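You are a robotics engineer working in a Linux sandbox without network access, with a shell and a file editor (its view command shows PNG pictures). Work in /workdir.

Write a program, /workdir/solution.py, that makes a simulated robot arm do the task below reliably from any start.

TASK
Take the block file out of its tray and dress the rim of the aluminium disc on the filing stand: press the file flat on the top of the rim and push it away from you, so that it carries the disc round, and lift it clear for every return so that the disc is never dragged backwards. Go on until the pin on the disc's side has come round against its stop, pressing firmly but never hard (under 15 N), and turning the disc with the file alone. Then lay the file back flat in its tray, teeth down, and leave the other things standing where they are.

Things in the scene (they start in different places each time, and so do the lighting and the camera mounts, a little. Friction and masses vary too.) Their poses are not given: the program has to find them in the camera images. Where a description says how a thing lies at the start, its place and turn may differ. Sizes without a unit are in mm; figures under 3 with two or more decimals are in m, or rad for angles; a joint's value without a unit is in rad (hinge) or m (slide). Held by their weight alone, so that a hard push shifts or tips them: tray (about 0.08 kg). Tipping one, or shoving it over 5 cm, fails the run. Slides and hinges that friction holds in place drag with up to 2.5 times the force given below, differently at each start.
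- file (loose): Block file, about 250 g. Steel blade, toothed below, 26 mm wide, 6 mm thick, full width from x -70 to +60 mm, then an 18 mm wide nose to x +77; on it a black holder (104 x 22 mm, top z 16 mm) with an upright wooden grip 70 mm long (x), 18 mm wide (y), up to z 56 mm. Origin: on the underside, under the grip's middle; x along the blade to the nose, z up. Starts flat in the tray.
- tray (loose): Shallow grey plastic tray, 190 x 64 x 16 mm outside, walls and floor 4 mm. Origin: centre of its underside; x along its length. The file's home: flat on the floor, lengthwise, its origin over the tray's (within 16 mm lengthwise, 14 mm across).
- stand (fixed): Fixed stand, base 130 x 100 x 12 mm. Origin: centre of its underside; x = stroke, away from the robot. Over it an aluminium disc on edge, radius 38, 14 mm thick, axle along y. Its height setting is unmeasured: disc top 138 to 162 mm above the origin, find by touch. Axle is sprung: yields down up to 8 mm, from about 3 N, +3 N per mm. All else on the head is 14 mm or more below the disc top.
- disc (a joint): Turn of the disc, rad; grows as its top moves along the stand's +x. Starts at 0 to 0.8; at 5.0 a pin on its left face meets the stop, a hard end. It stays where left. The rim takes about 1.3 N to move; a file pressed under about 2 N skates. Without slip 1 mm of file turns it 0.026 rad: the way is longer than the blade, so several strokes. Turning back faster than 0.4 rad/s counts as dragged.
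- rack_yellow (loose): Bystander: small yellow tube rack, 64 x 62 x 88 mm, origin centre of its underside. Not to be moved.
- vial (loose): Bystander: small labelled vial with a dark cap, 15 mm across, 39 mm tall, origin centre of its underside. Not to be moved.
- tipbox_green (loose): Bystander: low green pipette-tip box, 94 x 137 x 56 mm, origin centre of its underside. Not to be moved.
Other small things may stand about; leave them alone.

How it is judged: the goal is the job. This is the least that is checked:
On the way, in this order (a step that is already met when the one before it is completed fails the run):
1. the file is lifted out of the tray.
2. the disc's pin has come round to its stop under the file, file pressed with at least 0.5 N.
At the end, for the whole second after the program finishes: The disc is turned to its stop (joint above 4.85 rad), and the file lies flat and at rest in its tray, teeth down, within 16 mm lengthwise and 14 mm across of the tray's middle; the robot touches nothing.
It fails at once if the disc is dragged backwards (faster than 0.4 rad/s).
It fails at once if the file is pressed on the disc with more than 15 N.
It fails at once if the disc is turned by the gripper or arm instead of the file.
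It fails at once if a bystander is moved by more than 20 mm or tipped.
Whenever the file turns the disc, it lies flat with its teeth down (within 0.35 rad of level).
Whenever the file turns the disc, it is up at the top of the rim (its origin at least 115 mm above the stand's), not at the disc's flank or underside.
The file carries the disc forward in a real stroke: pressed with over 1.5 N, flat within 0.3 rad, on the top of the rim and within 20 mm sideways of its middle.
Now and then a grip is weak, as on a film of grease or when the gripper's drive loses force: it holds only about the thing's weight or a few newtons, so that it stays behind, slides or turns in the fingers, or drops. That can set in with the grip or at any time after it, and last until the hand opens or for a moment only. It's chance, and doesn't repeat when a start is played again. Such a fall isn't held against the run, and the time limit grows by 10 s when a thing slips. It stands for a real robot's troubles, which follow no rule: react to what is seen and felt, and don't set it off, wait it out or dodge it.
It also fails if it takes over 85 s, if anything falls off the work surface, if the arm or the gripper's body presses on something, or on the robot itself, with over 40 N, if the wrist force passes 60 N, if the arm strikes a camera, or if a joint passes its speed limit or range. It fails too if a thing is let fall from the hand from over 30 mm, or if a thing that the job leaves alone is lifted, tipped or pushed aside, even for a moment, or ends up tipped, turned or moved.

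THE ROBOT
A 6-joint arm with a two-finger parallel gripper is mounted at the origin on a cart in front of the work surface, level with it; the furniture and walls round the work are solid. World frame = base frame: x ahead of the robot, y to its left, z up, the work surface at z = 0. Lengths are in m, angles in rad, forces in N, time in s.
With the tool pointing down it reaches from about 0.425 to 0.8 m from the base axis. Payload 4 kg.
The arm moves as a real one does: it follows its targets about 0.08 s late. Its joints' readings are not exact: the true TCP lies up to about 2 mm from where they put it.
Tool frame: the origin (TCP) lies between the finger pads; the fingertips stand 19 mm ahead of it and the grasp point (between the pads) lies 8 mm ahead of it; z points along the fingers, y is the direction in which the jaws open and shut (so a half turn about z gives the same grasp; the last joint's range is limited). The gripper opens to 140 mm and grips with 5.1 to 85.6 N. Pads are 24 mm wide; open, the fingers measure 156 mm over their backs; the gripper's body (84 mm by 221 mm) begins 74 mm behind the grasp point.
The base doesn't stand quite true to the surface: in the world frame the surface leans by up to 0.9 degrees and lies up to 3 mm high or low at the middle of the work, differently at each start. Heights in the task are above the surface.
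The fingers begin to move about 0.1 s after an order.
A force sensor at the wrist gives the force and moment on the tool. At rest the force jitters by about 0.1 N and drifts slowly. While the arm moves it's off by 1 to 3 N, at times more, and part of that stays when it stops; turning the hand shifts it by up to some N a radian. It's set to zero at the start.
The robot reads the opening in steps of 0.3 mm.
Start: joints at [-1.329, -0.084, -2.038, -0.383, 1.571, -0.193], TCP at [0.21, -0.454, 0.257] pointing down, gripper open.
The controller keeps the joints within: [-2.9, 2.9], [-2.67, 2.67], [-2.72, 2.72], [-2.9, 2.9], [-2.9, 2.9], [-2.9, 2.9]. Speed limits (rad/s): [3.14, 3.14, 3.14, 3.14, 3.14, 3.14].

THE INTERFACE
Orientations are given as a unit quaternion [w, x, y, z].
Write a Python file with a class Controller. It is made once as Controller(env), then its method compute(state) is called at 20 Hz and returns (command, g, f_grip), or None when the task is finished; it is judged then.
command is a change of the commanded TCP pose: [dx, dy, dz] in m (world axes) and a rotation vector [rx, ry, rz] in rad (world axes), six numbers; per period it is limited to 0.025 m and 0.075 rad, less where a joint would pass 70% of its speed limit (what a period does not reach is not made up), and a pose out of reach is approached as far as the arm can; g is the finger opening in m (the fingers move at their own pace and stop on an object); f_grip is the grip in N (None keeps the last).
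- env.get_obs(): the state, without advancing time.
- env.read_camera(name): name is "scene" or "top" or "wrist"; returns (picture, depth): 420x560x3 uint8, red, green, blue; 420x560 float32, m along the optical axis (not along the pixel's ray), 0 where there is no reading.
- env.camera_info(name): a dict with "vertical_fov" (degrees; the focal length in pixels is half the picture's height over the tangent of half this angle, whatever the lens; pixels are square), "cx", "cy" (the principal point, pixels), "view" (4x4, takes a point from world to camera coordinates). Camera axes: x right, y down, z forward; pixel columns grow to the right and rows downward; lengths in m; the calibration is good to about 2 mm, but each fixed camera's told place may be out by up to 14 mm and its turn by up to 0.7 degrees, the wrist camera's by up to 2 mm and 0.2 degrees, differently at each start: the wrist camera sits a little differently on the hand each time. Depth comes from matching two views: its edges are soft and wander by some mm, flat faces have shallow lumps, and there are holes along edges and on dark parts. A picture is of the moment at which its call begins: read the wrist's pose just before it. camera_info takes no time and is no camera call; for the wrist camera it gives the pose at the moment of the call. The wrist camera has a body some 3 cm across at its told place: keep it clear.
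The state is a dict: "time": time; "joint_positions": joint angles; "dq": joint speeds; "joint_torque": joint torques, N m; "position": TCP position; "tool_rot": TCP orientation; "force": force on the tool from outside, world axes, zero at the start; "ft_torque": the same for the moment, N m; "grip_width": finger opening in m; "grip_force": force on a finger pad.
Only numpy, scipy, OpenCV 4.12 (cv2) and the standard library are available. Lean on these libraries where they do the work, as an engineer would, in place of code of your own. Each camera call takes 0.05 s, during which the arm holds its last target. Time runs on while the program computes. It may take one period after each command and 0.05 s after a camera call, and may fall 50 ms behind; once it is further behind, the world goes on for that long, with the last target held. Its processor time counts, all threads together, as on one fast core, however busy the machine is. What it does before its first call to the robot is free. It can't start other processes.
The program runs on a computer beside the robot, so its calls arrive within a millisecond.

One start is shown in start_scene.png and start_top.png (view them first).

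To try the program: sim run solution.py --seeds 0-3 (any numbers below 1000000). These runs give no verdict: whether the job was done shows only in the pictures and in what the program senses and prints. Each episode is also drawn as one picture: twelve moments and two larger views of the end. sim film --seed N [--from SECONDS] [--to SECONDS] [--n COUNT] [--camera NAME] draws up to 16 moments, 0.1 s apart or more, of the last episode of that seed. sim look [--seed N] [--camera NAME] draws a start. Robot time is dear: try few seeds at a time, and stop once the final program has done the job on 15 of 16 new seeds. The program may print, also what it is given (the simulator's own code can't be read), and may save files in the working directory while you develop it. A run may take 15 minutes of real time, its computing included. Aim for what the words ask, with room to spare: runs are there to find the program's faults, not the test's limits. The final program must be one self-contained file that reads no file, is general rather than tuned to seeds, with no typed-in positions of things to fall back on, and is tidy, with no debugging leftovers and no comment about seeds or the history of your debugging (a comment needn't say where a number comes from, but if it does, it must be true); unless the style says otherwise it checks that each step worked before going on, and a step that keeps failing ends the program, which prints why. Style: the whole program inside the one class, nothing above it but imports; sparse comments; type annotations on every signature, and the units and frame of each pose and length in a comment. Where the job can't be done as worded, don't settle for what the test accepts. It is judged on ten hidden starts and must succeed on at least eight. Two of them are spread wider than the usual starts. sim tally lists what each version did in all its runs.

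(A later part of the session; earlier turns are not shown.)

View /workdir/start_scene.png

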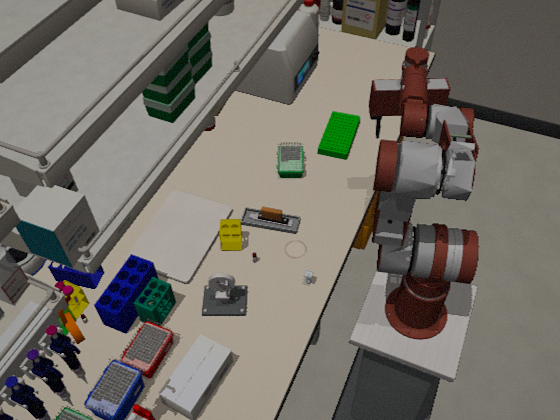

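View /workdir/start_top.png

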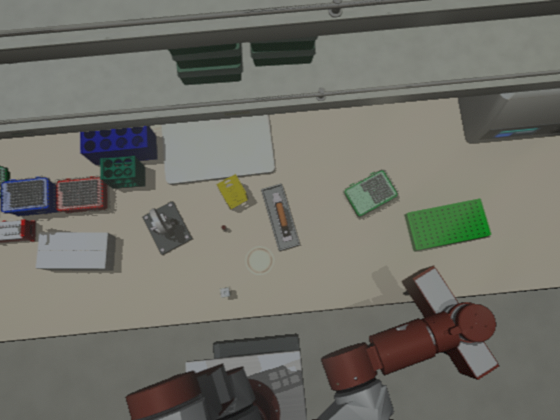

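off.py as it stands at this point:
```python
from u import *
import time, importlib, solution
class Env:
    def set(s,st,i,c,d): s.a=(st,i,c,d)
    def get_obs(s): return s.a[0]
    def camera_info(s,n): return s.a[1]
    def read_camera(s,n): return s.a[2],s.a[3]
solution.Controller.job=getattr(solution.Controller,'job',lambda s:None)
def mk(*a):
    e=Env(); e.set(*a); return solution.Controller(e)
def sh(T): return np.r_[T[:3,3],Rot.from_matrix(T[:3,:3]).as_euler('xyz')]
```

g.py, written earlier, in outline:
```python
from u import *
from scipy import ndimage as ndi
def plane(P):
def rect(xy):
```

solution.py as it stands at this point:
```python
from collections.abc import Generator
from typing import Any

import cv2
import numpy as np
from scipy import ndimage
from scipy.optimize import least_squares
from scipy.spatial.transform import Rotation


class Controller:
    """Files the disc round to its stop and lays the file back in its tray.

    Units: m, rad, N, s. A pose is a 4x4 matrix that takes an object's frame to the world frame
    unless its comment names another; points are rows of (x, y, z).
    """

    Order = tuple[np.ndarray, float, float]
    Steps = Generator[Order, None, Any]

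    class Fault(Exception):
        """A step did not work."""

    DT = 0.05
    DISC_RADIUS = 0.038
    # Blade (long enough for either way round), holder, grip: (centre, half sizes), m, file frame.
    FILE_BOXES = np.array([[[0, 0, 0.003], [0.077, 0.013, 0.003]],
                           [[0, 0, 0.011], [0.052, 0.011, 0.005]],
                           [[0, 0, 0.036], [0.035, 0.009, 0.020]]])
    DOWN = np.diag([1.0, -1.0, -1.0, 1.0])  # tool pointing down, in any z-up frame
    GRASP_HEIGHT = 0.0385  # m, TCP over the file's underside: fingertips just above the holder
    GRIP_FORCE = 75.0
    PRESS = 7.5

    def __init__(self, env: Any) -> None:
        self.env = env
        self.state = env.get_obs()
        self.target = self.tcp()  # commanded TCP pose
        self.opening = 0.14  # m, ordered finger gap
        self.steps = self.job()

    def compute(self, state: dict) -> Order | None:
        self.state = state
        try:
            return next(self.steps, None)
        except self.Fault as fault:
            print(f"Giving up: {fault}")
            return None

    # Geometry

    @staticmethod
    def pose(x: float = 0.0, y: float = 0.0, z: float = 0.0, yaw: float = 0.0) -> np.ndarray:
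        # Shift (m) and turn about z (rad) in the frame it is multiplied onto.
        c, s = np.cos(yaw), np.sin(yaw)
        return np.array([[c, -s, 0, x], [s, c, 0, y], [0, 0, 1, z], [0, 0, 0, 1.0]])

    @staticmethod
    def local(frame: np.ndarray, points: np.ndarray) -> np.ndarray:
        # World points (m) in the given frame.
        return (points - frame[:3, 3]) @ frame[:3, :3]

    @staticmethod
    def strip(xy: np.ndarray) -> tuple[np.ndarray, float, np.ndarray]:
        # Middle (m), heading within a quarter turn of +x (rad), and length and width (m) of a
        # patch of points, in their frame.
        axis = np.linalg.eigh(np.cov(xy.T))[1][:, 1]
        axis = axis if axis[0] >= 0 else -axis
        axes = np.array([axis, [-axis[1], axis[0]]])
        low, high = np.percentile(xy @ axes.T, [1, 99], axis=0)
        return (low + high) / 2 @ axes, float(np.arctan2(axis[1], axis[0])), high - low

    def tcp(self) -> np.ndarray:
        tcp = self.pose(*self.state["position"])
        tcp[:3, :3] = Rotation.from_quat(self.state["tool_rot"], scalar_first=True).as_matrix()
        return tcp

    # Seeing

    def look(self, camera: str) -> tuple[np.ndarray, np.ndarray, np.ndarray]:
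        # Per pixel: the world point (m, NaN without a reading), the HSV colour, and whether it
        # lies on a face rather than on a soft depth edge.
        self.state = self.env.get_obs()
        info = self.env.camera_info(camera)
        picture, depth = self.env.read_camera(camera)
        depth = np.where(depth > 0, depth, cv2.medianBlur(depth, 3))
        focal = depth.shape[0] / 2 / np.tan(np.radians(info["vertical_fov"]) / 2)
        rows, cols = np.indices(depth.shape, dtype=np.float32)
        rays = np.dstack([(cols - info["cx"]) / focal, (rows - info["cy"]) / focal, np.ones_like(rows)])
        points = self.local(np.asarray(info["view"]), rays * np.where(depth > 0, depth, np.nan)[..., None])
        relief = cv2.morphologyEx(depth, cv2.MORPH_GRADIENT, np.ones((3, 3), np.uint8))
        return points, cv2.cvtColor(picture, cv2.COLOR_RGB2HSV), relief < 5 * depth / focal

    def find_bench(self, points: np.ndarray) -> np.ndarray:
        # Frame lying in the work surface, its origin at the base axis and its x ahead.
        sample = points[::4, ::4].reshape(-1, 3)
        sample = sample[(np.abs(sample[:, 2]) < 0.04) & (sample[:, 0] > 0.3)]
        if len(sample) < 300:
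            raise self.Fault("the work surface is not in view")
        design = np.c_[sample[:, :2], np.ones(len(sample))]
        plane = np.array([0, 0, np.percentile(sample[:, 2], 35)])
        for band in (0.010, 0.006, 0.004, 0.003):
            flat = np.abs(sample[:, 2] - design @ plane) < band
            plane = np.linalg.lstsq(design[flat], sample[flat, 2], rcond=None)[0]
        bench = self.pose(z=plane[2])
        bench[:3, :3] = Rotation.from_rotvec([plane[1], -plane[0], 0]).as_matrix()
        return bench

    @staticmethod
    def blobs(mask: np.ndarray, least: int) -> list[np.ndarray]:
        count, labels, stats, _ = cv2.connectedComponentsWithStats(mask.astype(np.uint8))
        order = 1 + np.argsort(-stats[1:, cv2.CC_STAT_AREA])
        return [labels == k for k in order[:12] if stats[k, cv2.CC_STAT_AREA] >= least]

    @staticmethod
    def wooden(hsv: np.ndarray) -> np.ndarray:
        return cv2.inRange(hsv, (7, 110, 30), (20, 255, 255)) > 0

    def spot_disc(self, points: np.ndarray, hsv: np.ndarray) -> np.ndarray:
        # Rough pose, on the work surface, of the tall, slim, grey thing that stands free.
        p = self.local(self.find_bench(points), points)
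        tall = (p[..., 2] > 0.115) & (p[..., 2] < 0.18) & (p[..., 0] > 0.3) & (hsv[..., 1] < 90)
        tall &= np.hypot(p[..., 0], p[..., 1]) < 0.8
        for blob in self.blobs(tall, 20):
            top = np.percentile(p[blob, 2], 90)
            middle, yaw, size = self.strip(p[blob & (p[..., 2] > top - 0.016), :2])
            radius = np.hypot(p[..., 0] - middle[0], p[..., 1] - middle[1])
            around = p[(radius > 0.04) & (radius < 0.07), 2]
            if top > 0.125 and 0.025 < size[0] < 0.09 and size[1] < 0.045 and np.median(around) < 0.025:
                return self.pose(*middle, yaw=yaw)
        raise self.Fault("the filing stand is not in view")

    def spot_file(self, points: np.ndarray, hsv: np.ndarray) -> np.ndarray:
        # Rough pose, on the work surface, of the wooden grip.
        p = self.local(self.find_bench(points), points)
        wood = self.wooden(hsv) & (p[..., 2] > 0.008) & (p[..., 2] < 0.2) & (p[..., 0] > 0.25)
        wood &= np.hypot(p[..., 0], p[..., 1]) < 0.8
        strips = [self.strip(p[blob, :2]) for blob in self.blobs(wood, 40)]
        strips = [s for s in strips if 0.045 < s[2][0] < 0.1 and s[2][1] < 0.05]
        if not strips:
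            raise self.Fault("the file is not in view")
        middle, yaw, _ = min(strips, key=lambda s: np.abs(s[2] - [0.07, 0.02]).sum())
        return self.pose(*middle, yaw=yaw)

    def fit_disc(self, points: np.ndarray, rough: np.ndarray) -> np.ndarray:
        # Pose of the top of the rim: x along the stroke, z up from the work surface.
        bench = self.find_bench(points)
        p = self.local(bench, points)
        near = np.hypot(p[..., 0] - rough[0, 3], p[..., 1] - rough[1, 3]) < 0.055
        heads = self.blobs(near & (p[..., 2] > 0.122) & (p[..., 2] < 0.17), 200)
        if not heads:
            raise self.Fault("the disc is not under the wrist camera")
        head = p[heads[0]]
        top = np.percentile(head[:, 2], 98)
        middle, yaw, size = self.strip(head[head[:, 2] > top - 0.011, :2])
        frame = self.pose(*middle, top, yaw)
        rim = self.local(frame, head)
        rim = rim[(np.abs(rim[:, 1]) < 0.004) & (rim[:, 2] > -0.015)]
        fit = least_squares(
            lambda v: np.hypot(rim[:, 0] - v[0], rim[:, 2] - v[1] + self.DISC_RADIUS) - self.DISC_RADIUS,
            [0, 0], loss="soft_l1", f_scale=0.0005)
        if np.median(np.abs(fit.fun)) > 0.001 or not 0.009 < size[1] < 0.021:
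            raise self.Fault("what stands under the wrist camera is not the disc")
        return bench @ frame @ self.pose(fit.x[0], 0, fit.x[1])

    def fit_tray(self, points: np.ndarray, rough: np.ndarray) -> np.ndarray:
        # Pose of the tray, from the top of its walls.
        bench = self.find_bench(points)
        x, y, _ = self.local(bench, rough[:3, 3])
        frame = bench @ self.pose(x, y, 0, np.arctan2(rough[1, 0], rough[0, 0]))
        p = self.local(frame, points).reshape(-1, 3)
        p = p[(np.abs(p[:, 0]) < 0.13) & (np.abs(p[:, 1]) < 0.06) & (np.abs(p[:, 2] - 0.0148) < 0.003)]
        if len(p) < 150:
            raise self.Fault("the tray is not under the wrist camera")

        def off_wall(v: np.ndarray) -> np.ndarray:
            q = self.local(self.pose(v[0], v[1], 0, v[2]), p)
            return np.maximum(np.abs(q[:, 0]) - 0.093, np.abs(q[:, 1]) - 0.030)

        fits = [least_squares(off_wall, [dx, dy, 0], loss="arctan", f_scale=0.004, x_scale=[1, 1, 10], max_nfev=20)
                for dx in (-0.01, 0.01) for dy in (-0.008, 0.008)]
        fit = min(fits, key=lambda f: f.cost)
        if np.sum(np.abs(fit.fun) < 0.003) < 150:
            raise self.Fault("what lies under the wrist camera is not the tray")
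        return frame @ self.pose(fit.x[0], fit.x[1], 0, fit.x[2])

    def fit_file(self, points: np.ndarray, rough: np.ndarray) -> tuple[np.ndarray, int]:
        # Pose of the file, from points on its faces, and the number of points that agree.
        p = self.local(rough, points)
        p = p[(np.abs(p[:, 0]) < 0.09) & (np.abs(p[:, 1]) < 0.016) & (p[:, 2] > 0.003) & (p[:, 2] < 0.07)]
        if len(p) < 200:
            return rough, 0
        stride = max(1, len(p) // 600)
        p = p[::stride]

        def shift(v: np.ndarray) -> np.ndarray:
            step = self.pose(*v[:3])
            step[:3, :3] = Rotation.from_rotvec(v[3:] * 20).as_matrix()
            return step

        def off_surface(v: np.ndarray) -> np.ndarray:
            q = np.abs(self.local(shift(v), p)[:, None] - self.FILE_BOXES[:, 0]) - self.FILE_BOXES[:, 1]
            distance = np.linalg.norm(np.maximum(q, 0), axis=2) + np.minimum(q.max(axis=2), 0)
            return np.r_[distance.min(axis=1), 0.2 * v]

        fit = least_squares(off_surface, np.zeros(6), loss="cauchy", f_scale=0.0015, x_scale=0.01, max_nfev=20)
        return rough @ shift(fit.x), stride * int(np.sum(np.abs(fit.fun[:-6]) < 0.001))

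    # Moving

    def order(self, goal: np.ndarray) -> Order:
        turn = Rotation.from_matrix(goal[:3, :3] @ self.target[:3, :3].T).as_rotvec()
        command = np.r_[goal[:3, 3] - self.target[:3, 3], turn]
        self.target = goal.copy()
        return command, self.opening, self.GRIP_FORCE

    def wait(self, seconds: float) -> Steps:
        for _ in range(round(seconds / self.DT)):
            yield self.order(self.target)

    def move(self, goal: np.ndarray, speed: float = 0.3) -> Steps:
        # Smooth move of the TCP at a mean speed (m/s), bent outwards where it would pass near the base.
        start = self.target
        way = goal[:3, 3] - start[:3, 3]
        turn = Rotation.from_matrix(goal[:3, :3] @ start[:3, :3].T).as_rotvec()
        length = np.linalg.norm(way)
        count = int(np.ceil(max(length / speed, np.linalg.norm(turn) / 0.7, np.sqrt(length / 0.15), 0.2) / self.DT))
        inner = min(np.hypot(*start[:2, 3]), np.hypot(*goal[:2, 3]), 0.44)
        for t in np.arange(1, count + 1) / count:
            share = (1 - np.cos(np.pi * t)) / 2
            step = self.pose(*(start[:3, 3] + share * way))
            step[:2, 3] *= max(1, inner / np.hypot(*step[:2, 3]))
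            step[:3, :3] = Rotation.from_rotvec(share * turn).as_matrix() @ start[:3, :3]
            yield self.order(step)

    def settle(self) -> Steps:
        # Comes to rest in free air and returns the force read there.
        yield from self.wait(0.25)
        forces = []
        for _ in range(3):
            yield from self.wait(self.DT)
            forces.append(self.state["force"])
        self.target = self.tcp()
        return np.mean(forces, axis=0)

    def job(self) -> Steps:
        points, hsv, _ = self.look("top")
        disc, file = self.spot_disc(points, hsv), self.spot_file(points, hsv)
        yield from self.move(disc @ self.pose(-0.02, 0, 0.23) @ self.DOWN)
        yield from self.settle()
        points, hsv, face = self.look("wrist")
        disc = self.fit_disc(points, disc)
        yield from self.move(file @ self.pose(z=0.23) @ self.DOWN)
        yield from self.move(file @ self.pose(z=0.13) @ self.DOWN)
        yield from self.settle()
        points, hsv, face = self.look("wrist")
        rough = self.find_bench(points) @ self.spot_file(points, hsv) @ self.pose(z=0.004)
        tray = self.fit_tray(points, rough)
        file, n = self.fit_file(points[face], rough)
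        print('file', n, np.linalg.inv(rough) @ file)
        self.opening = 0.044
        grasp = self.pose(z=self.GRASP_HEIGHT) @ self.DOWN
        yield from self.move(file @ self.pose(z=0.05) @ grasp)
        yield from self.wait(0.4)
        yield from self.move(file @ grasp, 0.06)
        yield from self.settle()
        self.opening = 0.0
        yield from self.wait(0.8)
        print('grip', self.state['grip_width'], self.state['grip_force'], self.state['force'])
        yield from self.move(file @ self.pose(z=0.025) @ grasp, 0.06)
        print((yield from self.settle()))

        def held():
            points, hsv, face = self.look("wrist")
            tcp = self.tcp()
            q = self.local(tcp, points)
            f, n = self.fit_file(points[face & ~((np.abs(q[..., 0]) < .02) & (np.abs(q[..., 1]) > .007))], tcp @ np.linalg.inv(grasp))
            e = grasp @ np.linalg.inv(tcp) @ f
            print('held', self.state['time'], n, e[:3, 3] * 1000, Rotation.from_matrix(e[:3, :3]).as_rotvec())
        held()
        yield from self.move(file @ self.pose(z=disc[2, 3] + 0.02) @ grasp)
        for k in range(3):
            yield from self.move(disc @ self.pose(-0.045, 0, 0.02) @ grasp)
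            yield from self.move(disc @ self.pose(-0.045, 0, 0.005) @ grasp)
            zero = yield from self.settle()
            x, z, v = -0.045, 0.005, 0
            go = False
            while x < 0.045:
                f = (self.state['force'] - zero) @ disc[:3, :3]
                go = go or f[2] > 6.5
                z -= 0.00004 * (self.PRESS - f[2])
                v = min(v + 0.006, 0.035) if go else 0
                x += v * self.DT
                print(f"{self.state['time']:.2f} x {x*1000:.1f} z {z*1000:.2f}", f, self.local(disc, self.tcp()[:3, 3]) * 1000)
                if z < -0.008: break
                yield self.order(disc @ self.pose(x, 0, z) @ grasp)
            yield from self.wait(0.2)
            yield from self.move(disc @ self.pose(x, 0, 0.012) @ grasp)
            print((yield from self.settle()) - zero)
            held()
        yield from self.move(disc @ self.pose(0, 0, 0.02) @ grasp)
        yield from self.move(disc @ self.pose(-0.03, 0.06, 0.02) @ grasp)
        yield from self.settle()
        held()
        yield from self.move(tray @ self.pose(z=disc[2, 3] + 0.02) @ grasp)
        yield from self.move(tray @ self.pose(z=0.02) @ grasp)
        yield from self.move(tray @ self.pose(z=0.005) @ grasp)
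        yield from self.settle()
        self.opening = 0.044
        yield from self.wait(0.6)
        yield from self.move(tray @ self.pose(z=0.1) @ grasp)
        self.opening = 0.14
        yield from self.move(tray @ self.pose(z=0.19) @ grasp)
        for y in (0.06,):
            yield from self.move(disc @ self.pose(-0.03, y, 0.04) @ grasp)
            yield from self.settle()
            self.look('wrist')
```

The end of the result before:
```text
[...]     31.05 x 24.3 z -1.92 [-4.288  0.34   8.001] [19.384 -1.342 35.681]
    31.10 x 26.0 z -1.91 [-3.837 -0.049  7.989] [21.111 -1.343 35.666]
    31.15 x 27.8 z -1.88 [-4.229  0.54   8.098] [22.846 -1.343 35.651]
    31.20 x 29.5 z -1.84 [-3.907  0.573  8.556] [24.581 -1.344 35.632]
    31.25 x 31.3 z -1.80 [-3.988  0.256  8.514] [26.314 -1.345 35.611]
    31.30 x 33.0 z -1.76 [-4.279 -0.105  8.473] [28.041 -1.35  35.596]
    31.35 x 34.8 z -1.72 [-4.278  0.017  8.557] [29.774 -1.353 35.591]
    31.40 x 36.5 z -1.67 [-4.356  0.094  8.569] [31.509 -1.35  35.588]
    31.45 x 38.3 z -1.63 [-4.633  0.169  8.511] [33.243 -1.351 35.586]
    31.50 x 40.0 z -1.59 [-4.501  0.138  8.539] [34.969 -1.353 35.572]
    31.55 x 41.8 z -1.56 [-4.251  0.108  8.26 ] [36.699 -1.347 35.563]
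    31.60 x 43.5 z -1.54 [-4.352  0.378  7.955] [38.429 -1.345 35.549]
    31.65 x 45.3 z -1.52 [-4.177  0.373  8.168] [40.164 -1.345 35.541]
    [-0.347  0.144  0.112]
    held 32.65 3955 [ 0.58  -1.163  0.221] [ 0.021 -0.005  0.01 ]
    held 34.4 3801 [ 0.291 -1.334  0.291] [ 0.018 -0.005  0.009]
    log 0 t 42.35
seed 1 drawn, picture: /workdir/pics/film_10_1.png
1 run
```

```bash
cd /workdir; python3 -c "
from off import *
from g import draw
log,sh_=pickle.load(open('d/r0.pkl','rb'))
print(len(sh_))
cv2.imwrite('m.png',np.vstack([np.hstack([cv2.resize(a[2][60:320,150:450,::-1],None,fx=2,fy=2,interpolation=2) for a in sh_[j:j+3]]) for j in (3,6)]))
C=mk(*sh_[0]);p,h,f=C.look('top');D=C.spot_disc(p,h)
C=mk(*sh_[1]);p,h,f=C.look('top');D=C.fit_disc(p,D)
rows=[]
for k in (1,7,8):
  C=mk(*sh_[k]);p,h,f=C.look('w');L=C.local(D,p).reshape(-1,3)+[0,0,.038];L=L[(abs(L)<.045).all(1)]
  rows.append(np.hstack([draw(L,(0,1)),draw(L[(L[:,1]>.009)&(L[:,1]<.017)],(0,2))]))
cv2.imwrite('m2.png',np.vstack(rows))
"
```

View /workdir/m.png

View /workdir/m2.png

```text
9
```

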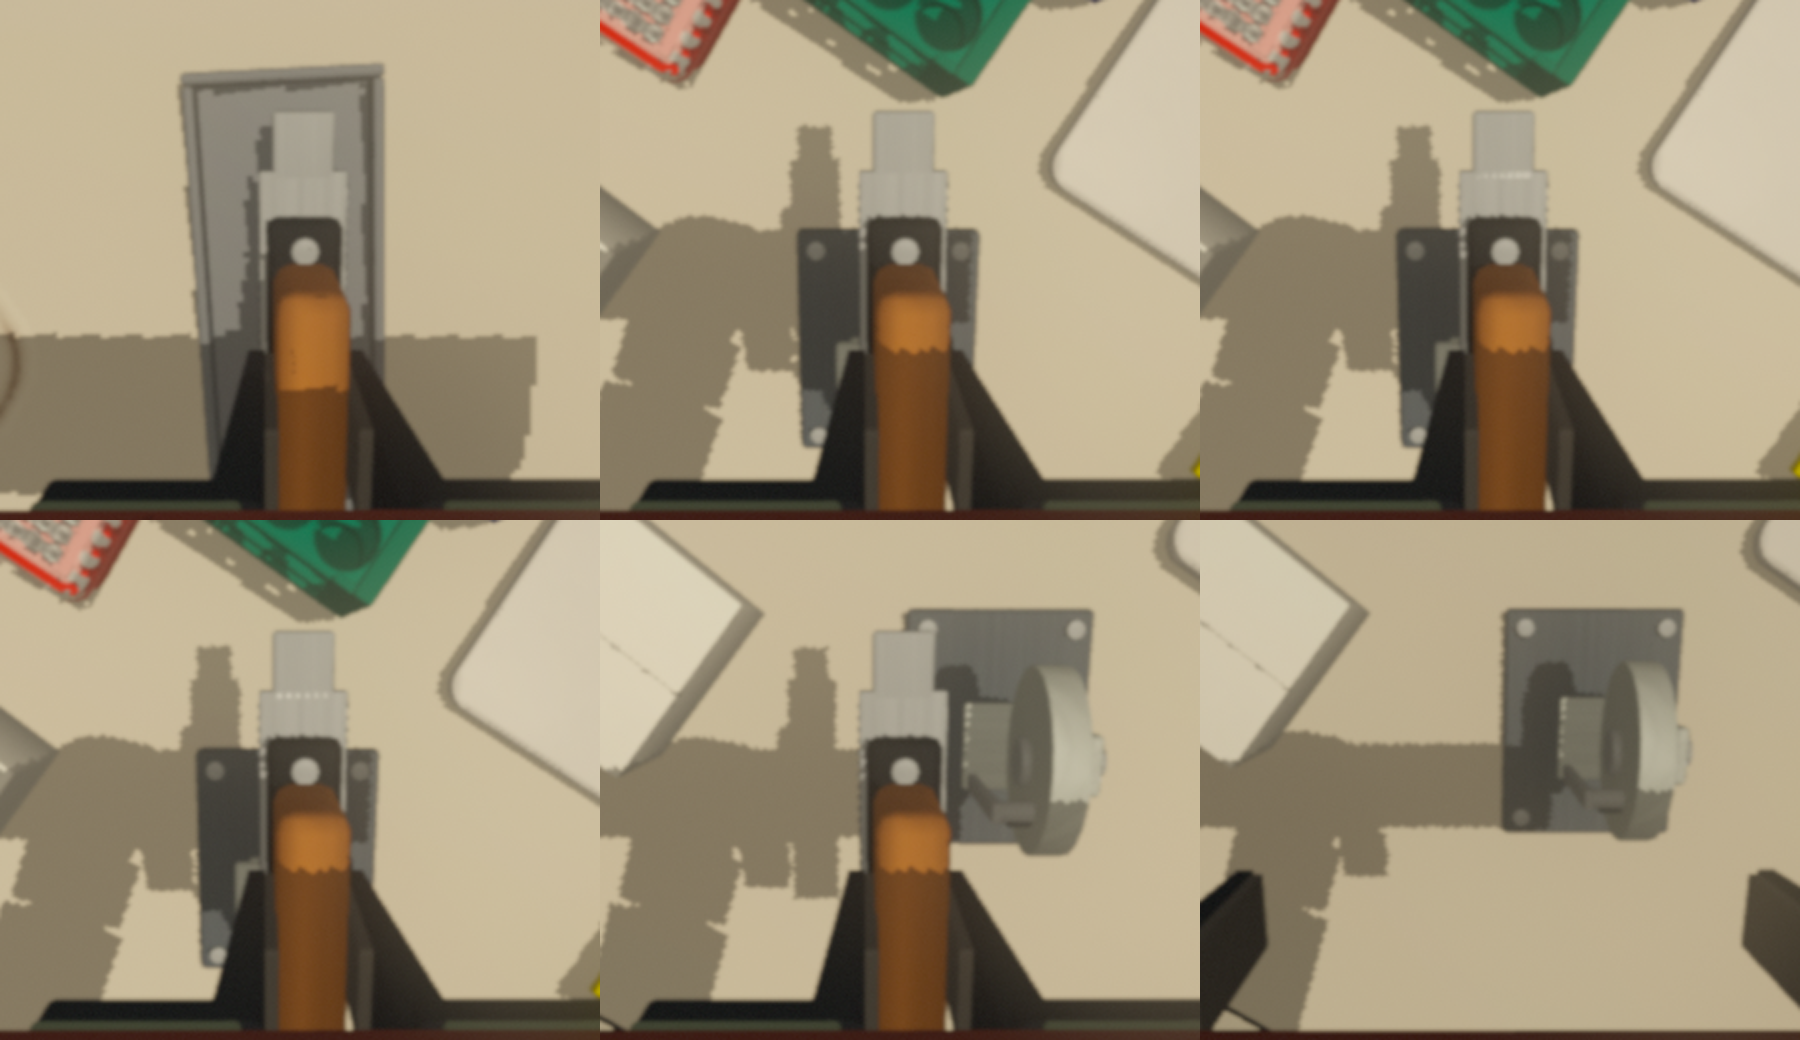

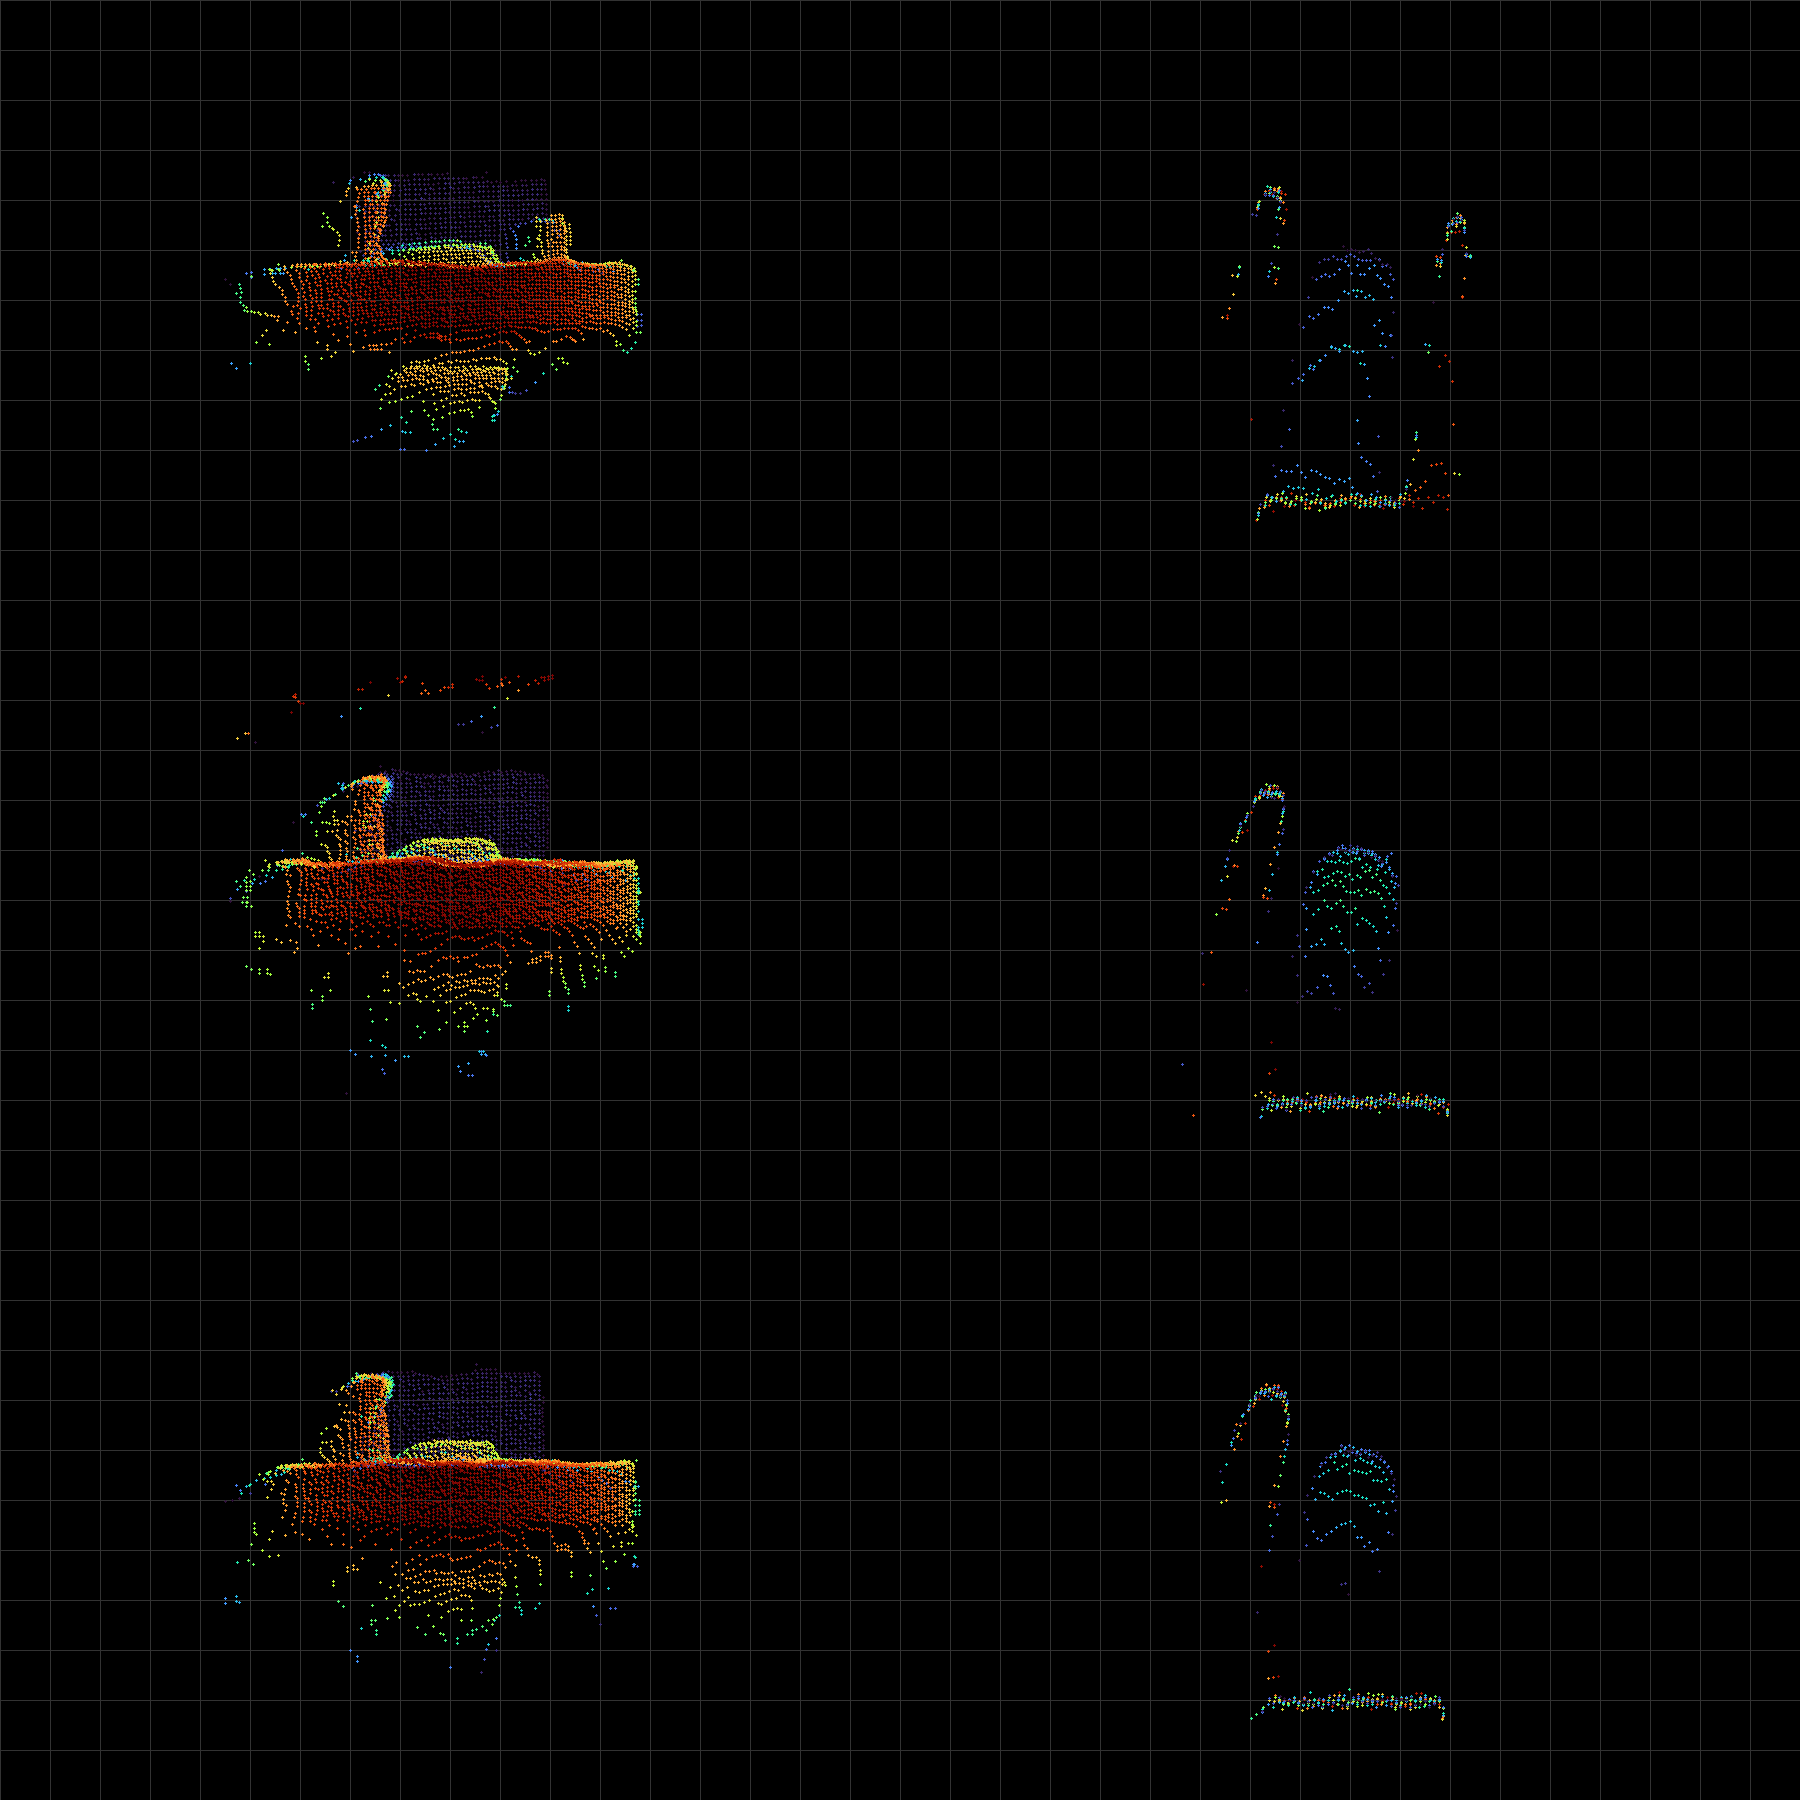

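```bash
cd /workdir; python3 - <<'E'
s=open('solution.py').read()
a=s.index("        for k in range(3):\n            yield from self.move(disc @ self.pose(-0.045")
b=s.index("        yield from self.move(tray @ self.pose(z=disc[2, 3] + 0.02)")
s=s[:a]+'''        for L in (.075,.03,.025,.015,.012,.012,.03):
            x=-L/2
            yield from self.move(disc @ self.pose(x, 0, 0.015) @ grasp)
            yield from self.move(disc @ self.pose(x, 0, 0.003) @ grasp)
            zero = yield from self.settle()
            z, v = 0.003, 0
            go = False; F=[]
            while x < L/2:
                f = (self.state['force'] - zero) @ disc[:3, :3]
                go = go or f[2] > 8
                z -= 0.00005 * (9.5 - f[2])
                v = min(v + 0.008, 0.04) if go else 0
                x += v * self.DT
                if go: F.append(f)
                if z < -0.008: break
                yield self.order(disc @ self.pose(x, 0, z) @ grasp)
            print(L,np.median(F,0),np.max(F,0),z)
            yield from self.wait(0.2)
            yield from self.move(disc @ self.pose(x, 0, 0.015) @ grasp)
            for y in (.065,.12):
                yield from self.move(disc @ self.pose(-0.065, y, 0.015) @ grasp)
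                yield from self.settle()
                self.look('wrist')
        return
'''
open('t.py','w').write(s+open('wrap.txt').read())
E
sim run t.py --seeds 4-4; python3 -c "
from off import *
log,S=pickle.load(open('d/r1.pkl','rb'))
C=mk(*S[0]);p,h,f=C.look('top');D=C.spot_disc(p,h)
C=mk(*S[1]);p,h,f=C.look('top');D=C.fit_disc(p,D)
cols=[]
for a in S[4:]:
  C=mk(*a);p,h,f=C.look('w');L=C.local(D,p)+[0,0,.038]
  v,u=np.unravel_index(np.nanargmin(np.linalg.norm(L-[0,.012,0],axis=2)),L.shape[:2])
  c=np.clip(a[2][...,::-1]*1.6,0,255).astype(np.uint8)
  cols.append(np.vstack([cv2.resize(i[v-55:v+55,u-40:u+40],None,fx=3.3,fy=3.3,interpolation=2) for i in (c,col(np.nan_to_num(L[...,1]),0,.026,np.hypot(L[...,0],L[...,2])<.039))]))
cv2.imwrite('m.png',np.vstack([np.hstack(cols[0::2]),np.hstack(cols[1::2])]))
"
```

View /workdir/m.png

```text
seed 4: ran (57.9 s)
  peaks (forces smoothed over 0.04 s; joint_speed as a share of its limit): {'wrist_N': 12.48, 'joint_speed': 0.29}
  printed:
    file 2380 [[ 1.    -0.01  -0.002 -0.001]
     [ 0.01   0.999  0.035  0.001]
     [ 0.001 -0.035  0.999 -0.   ]
     [ 0.     0.     0.     1.   ]]
    grip 0.017816000000000002 74.86428022384644 [ 0.708 -0.106 -0.266]
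    [ 0.549 -0.231 -2.163]
    held 8.85 3731 [ 1.519 -2.37   0.341] [ 0.013 -0.006 -0.002]
    0.075 [-2.378  2.15   9.848] [-1.982  2.633 10.893] -0.003788461028000784
    0.03 [-2.369  0.402  9.444] [-2.02   0.888 10.166] -0.004226485801101276
    0.025 [-2.039  0.553  9.293] [-1.649  1.289  9.816] -0.004238943998332375
    0.015 [-2.102  0.455  9.206] [-1.699  1.212  9.945] -0.004725219553513032
    0.012 [-2.253  0.33   9.178] [-1.93   0.505  9.621] -0.0047539747182806825
    0.012 [-2.479  0.354  9.086] [-2.246  0.625  9.771] -0.0048249854445600645
    0.03 [-6.908 -0.099 11.258] [-1.802  0.466 12.044] -0.003282091925831165
    log 1 t 56.55
seed 4 drawn, picture: /workdir/pics/film_11_4.png
1 run
```

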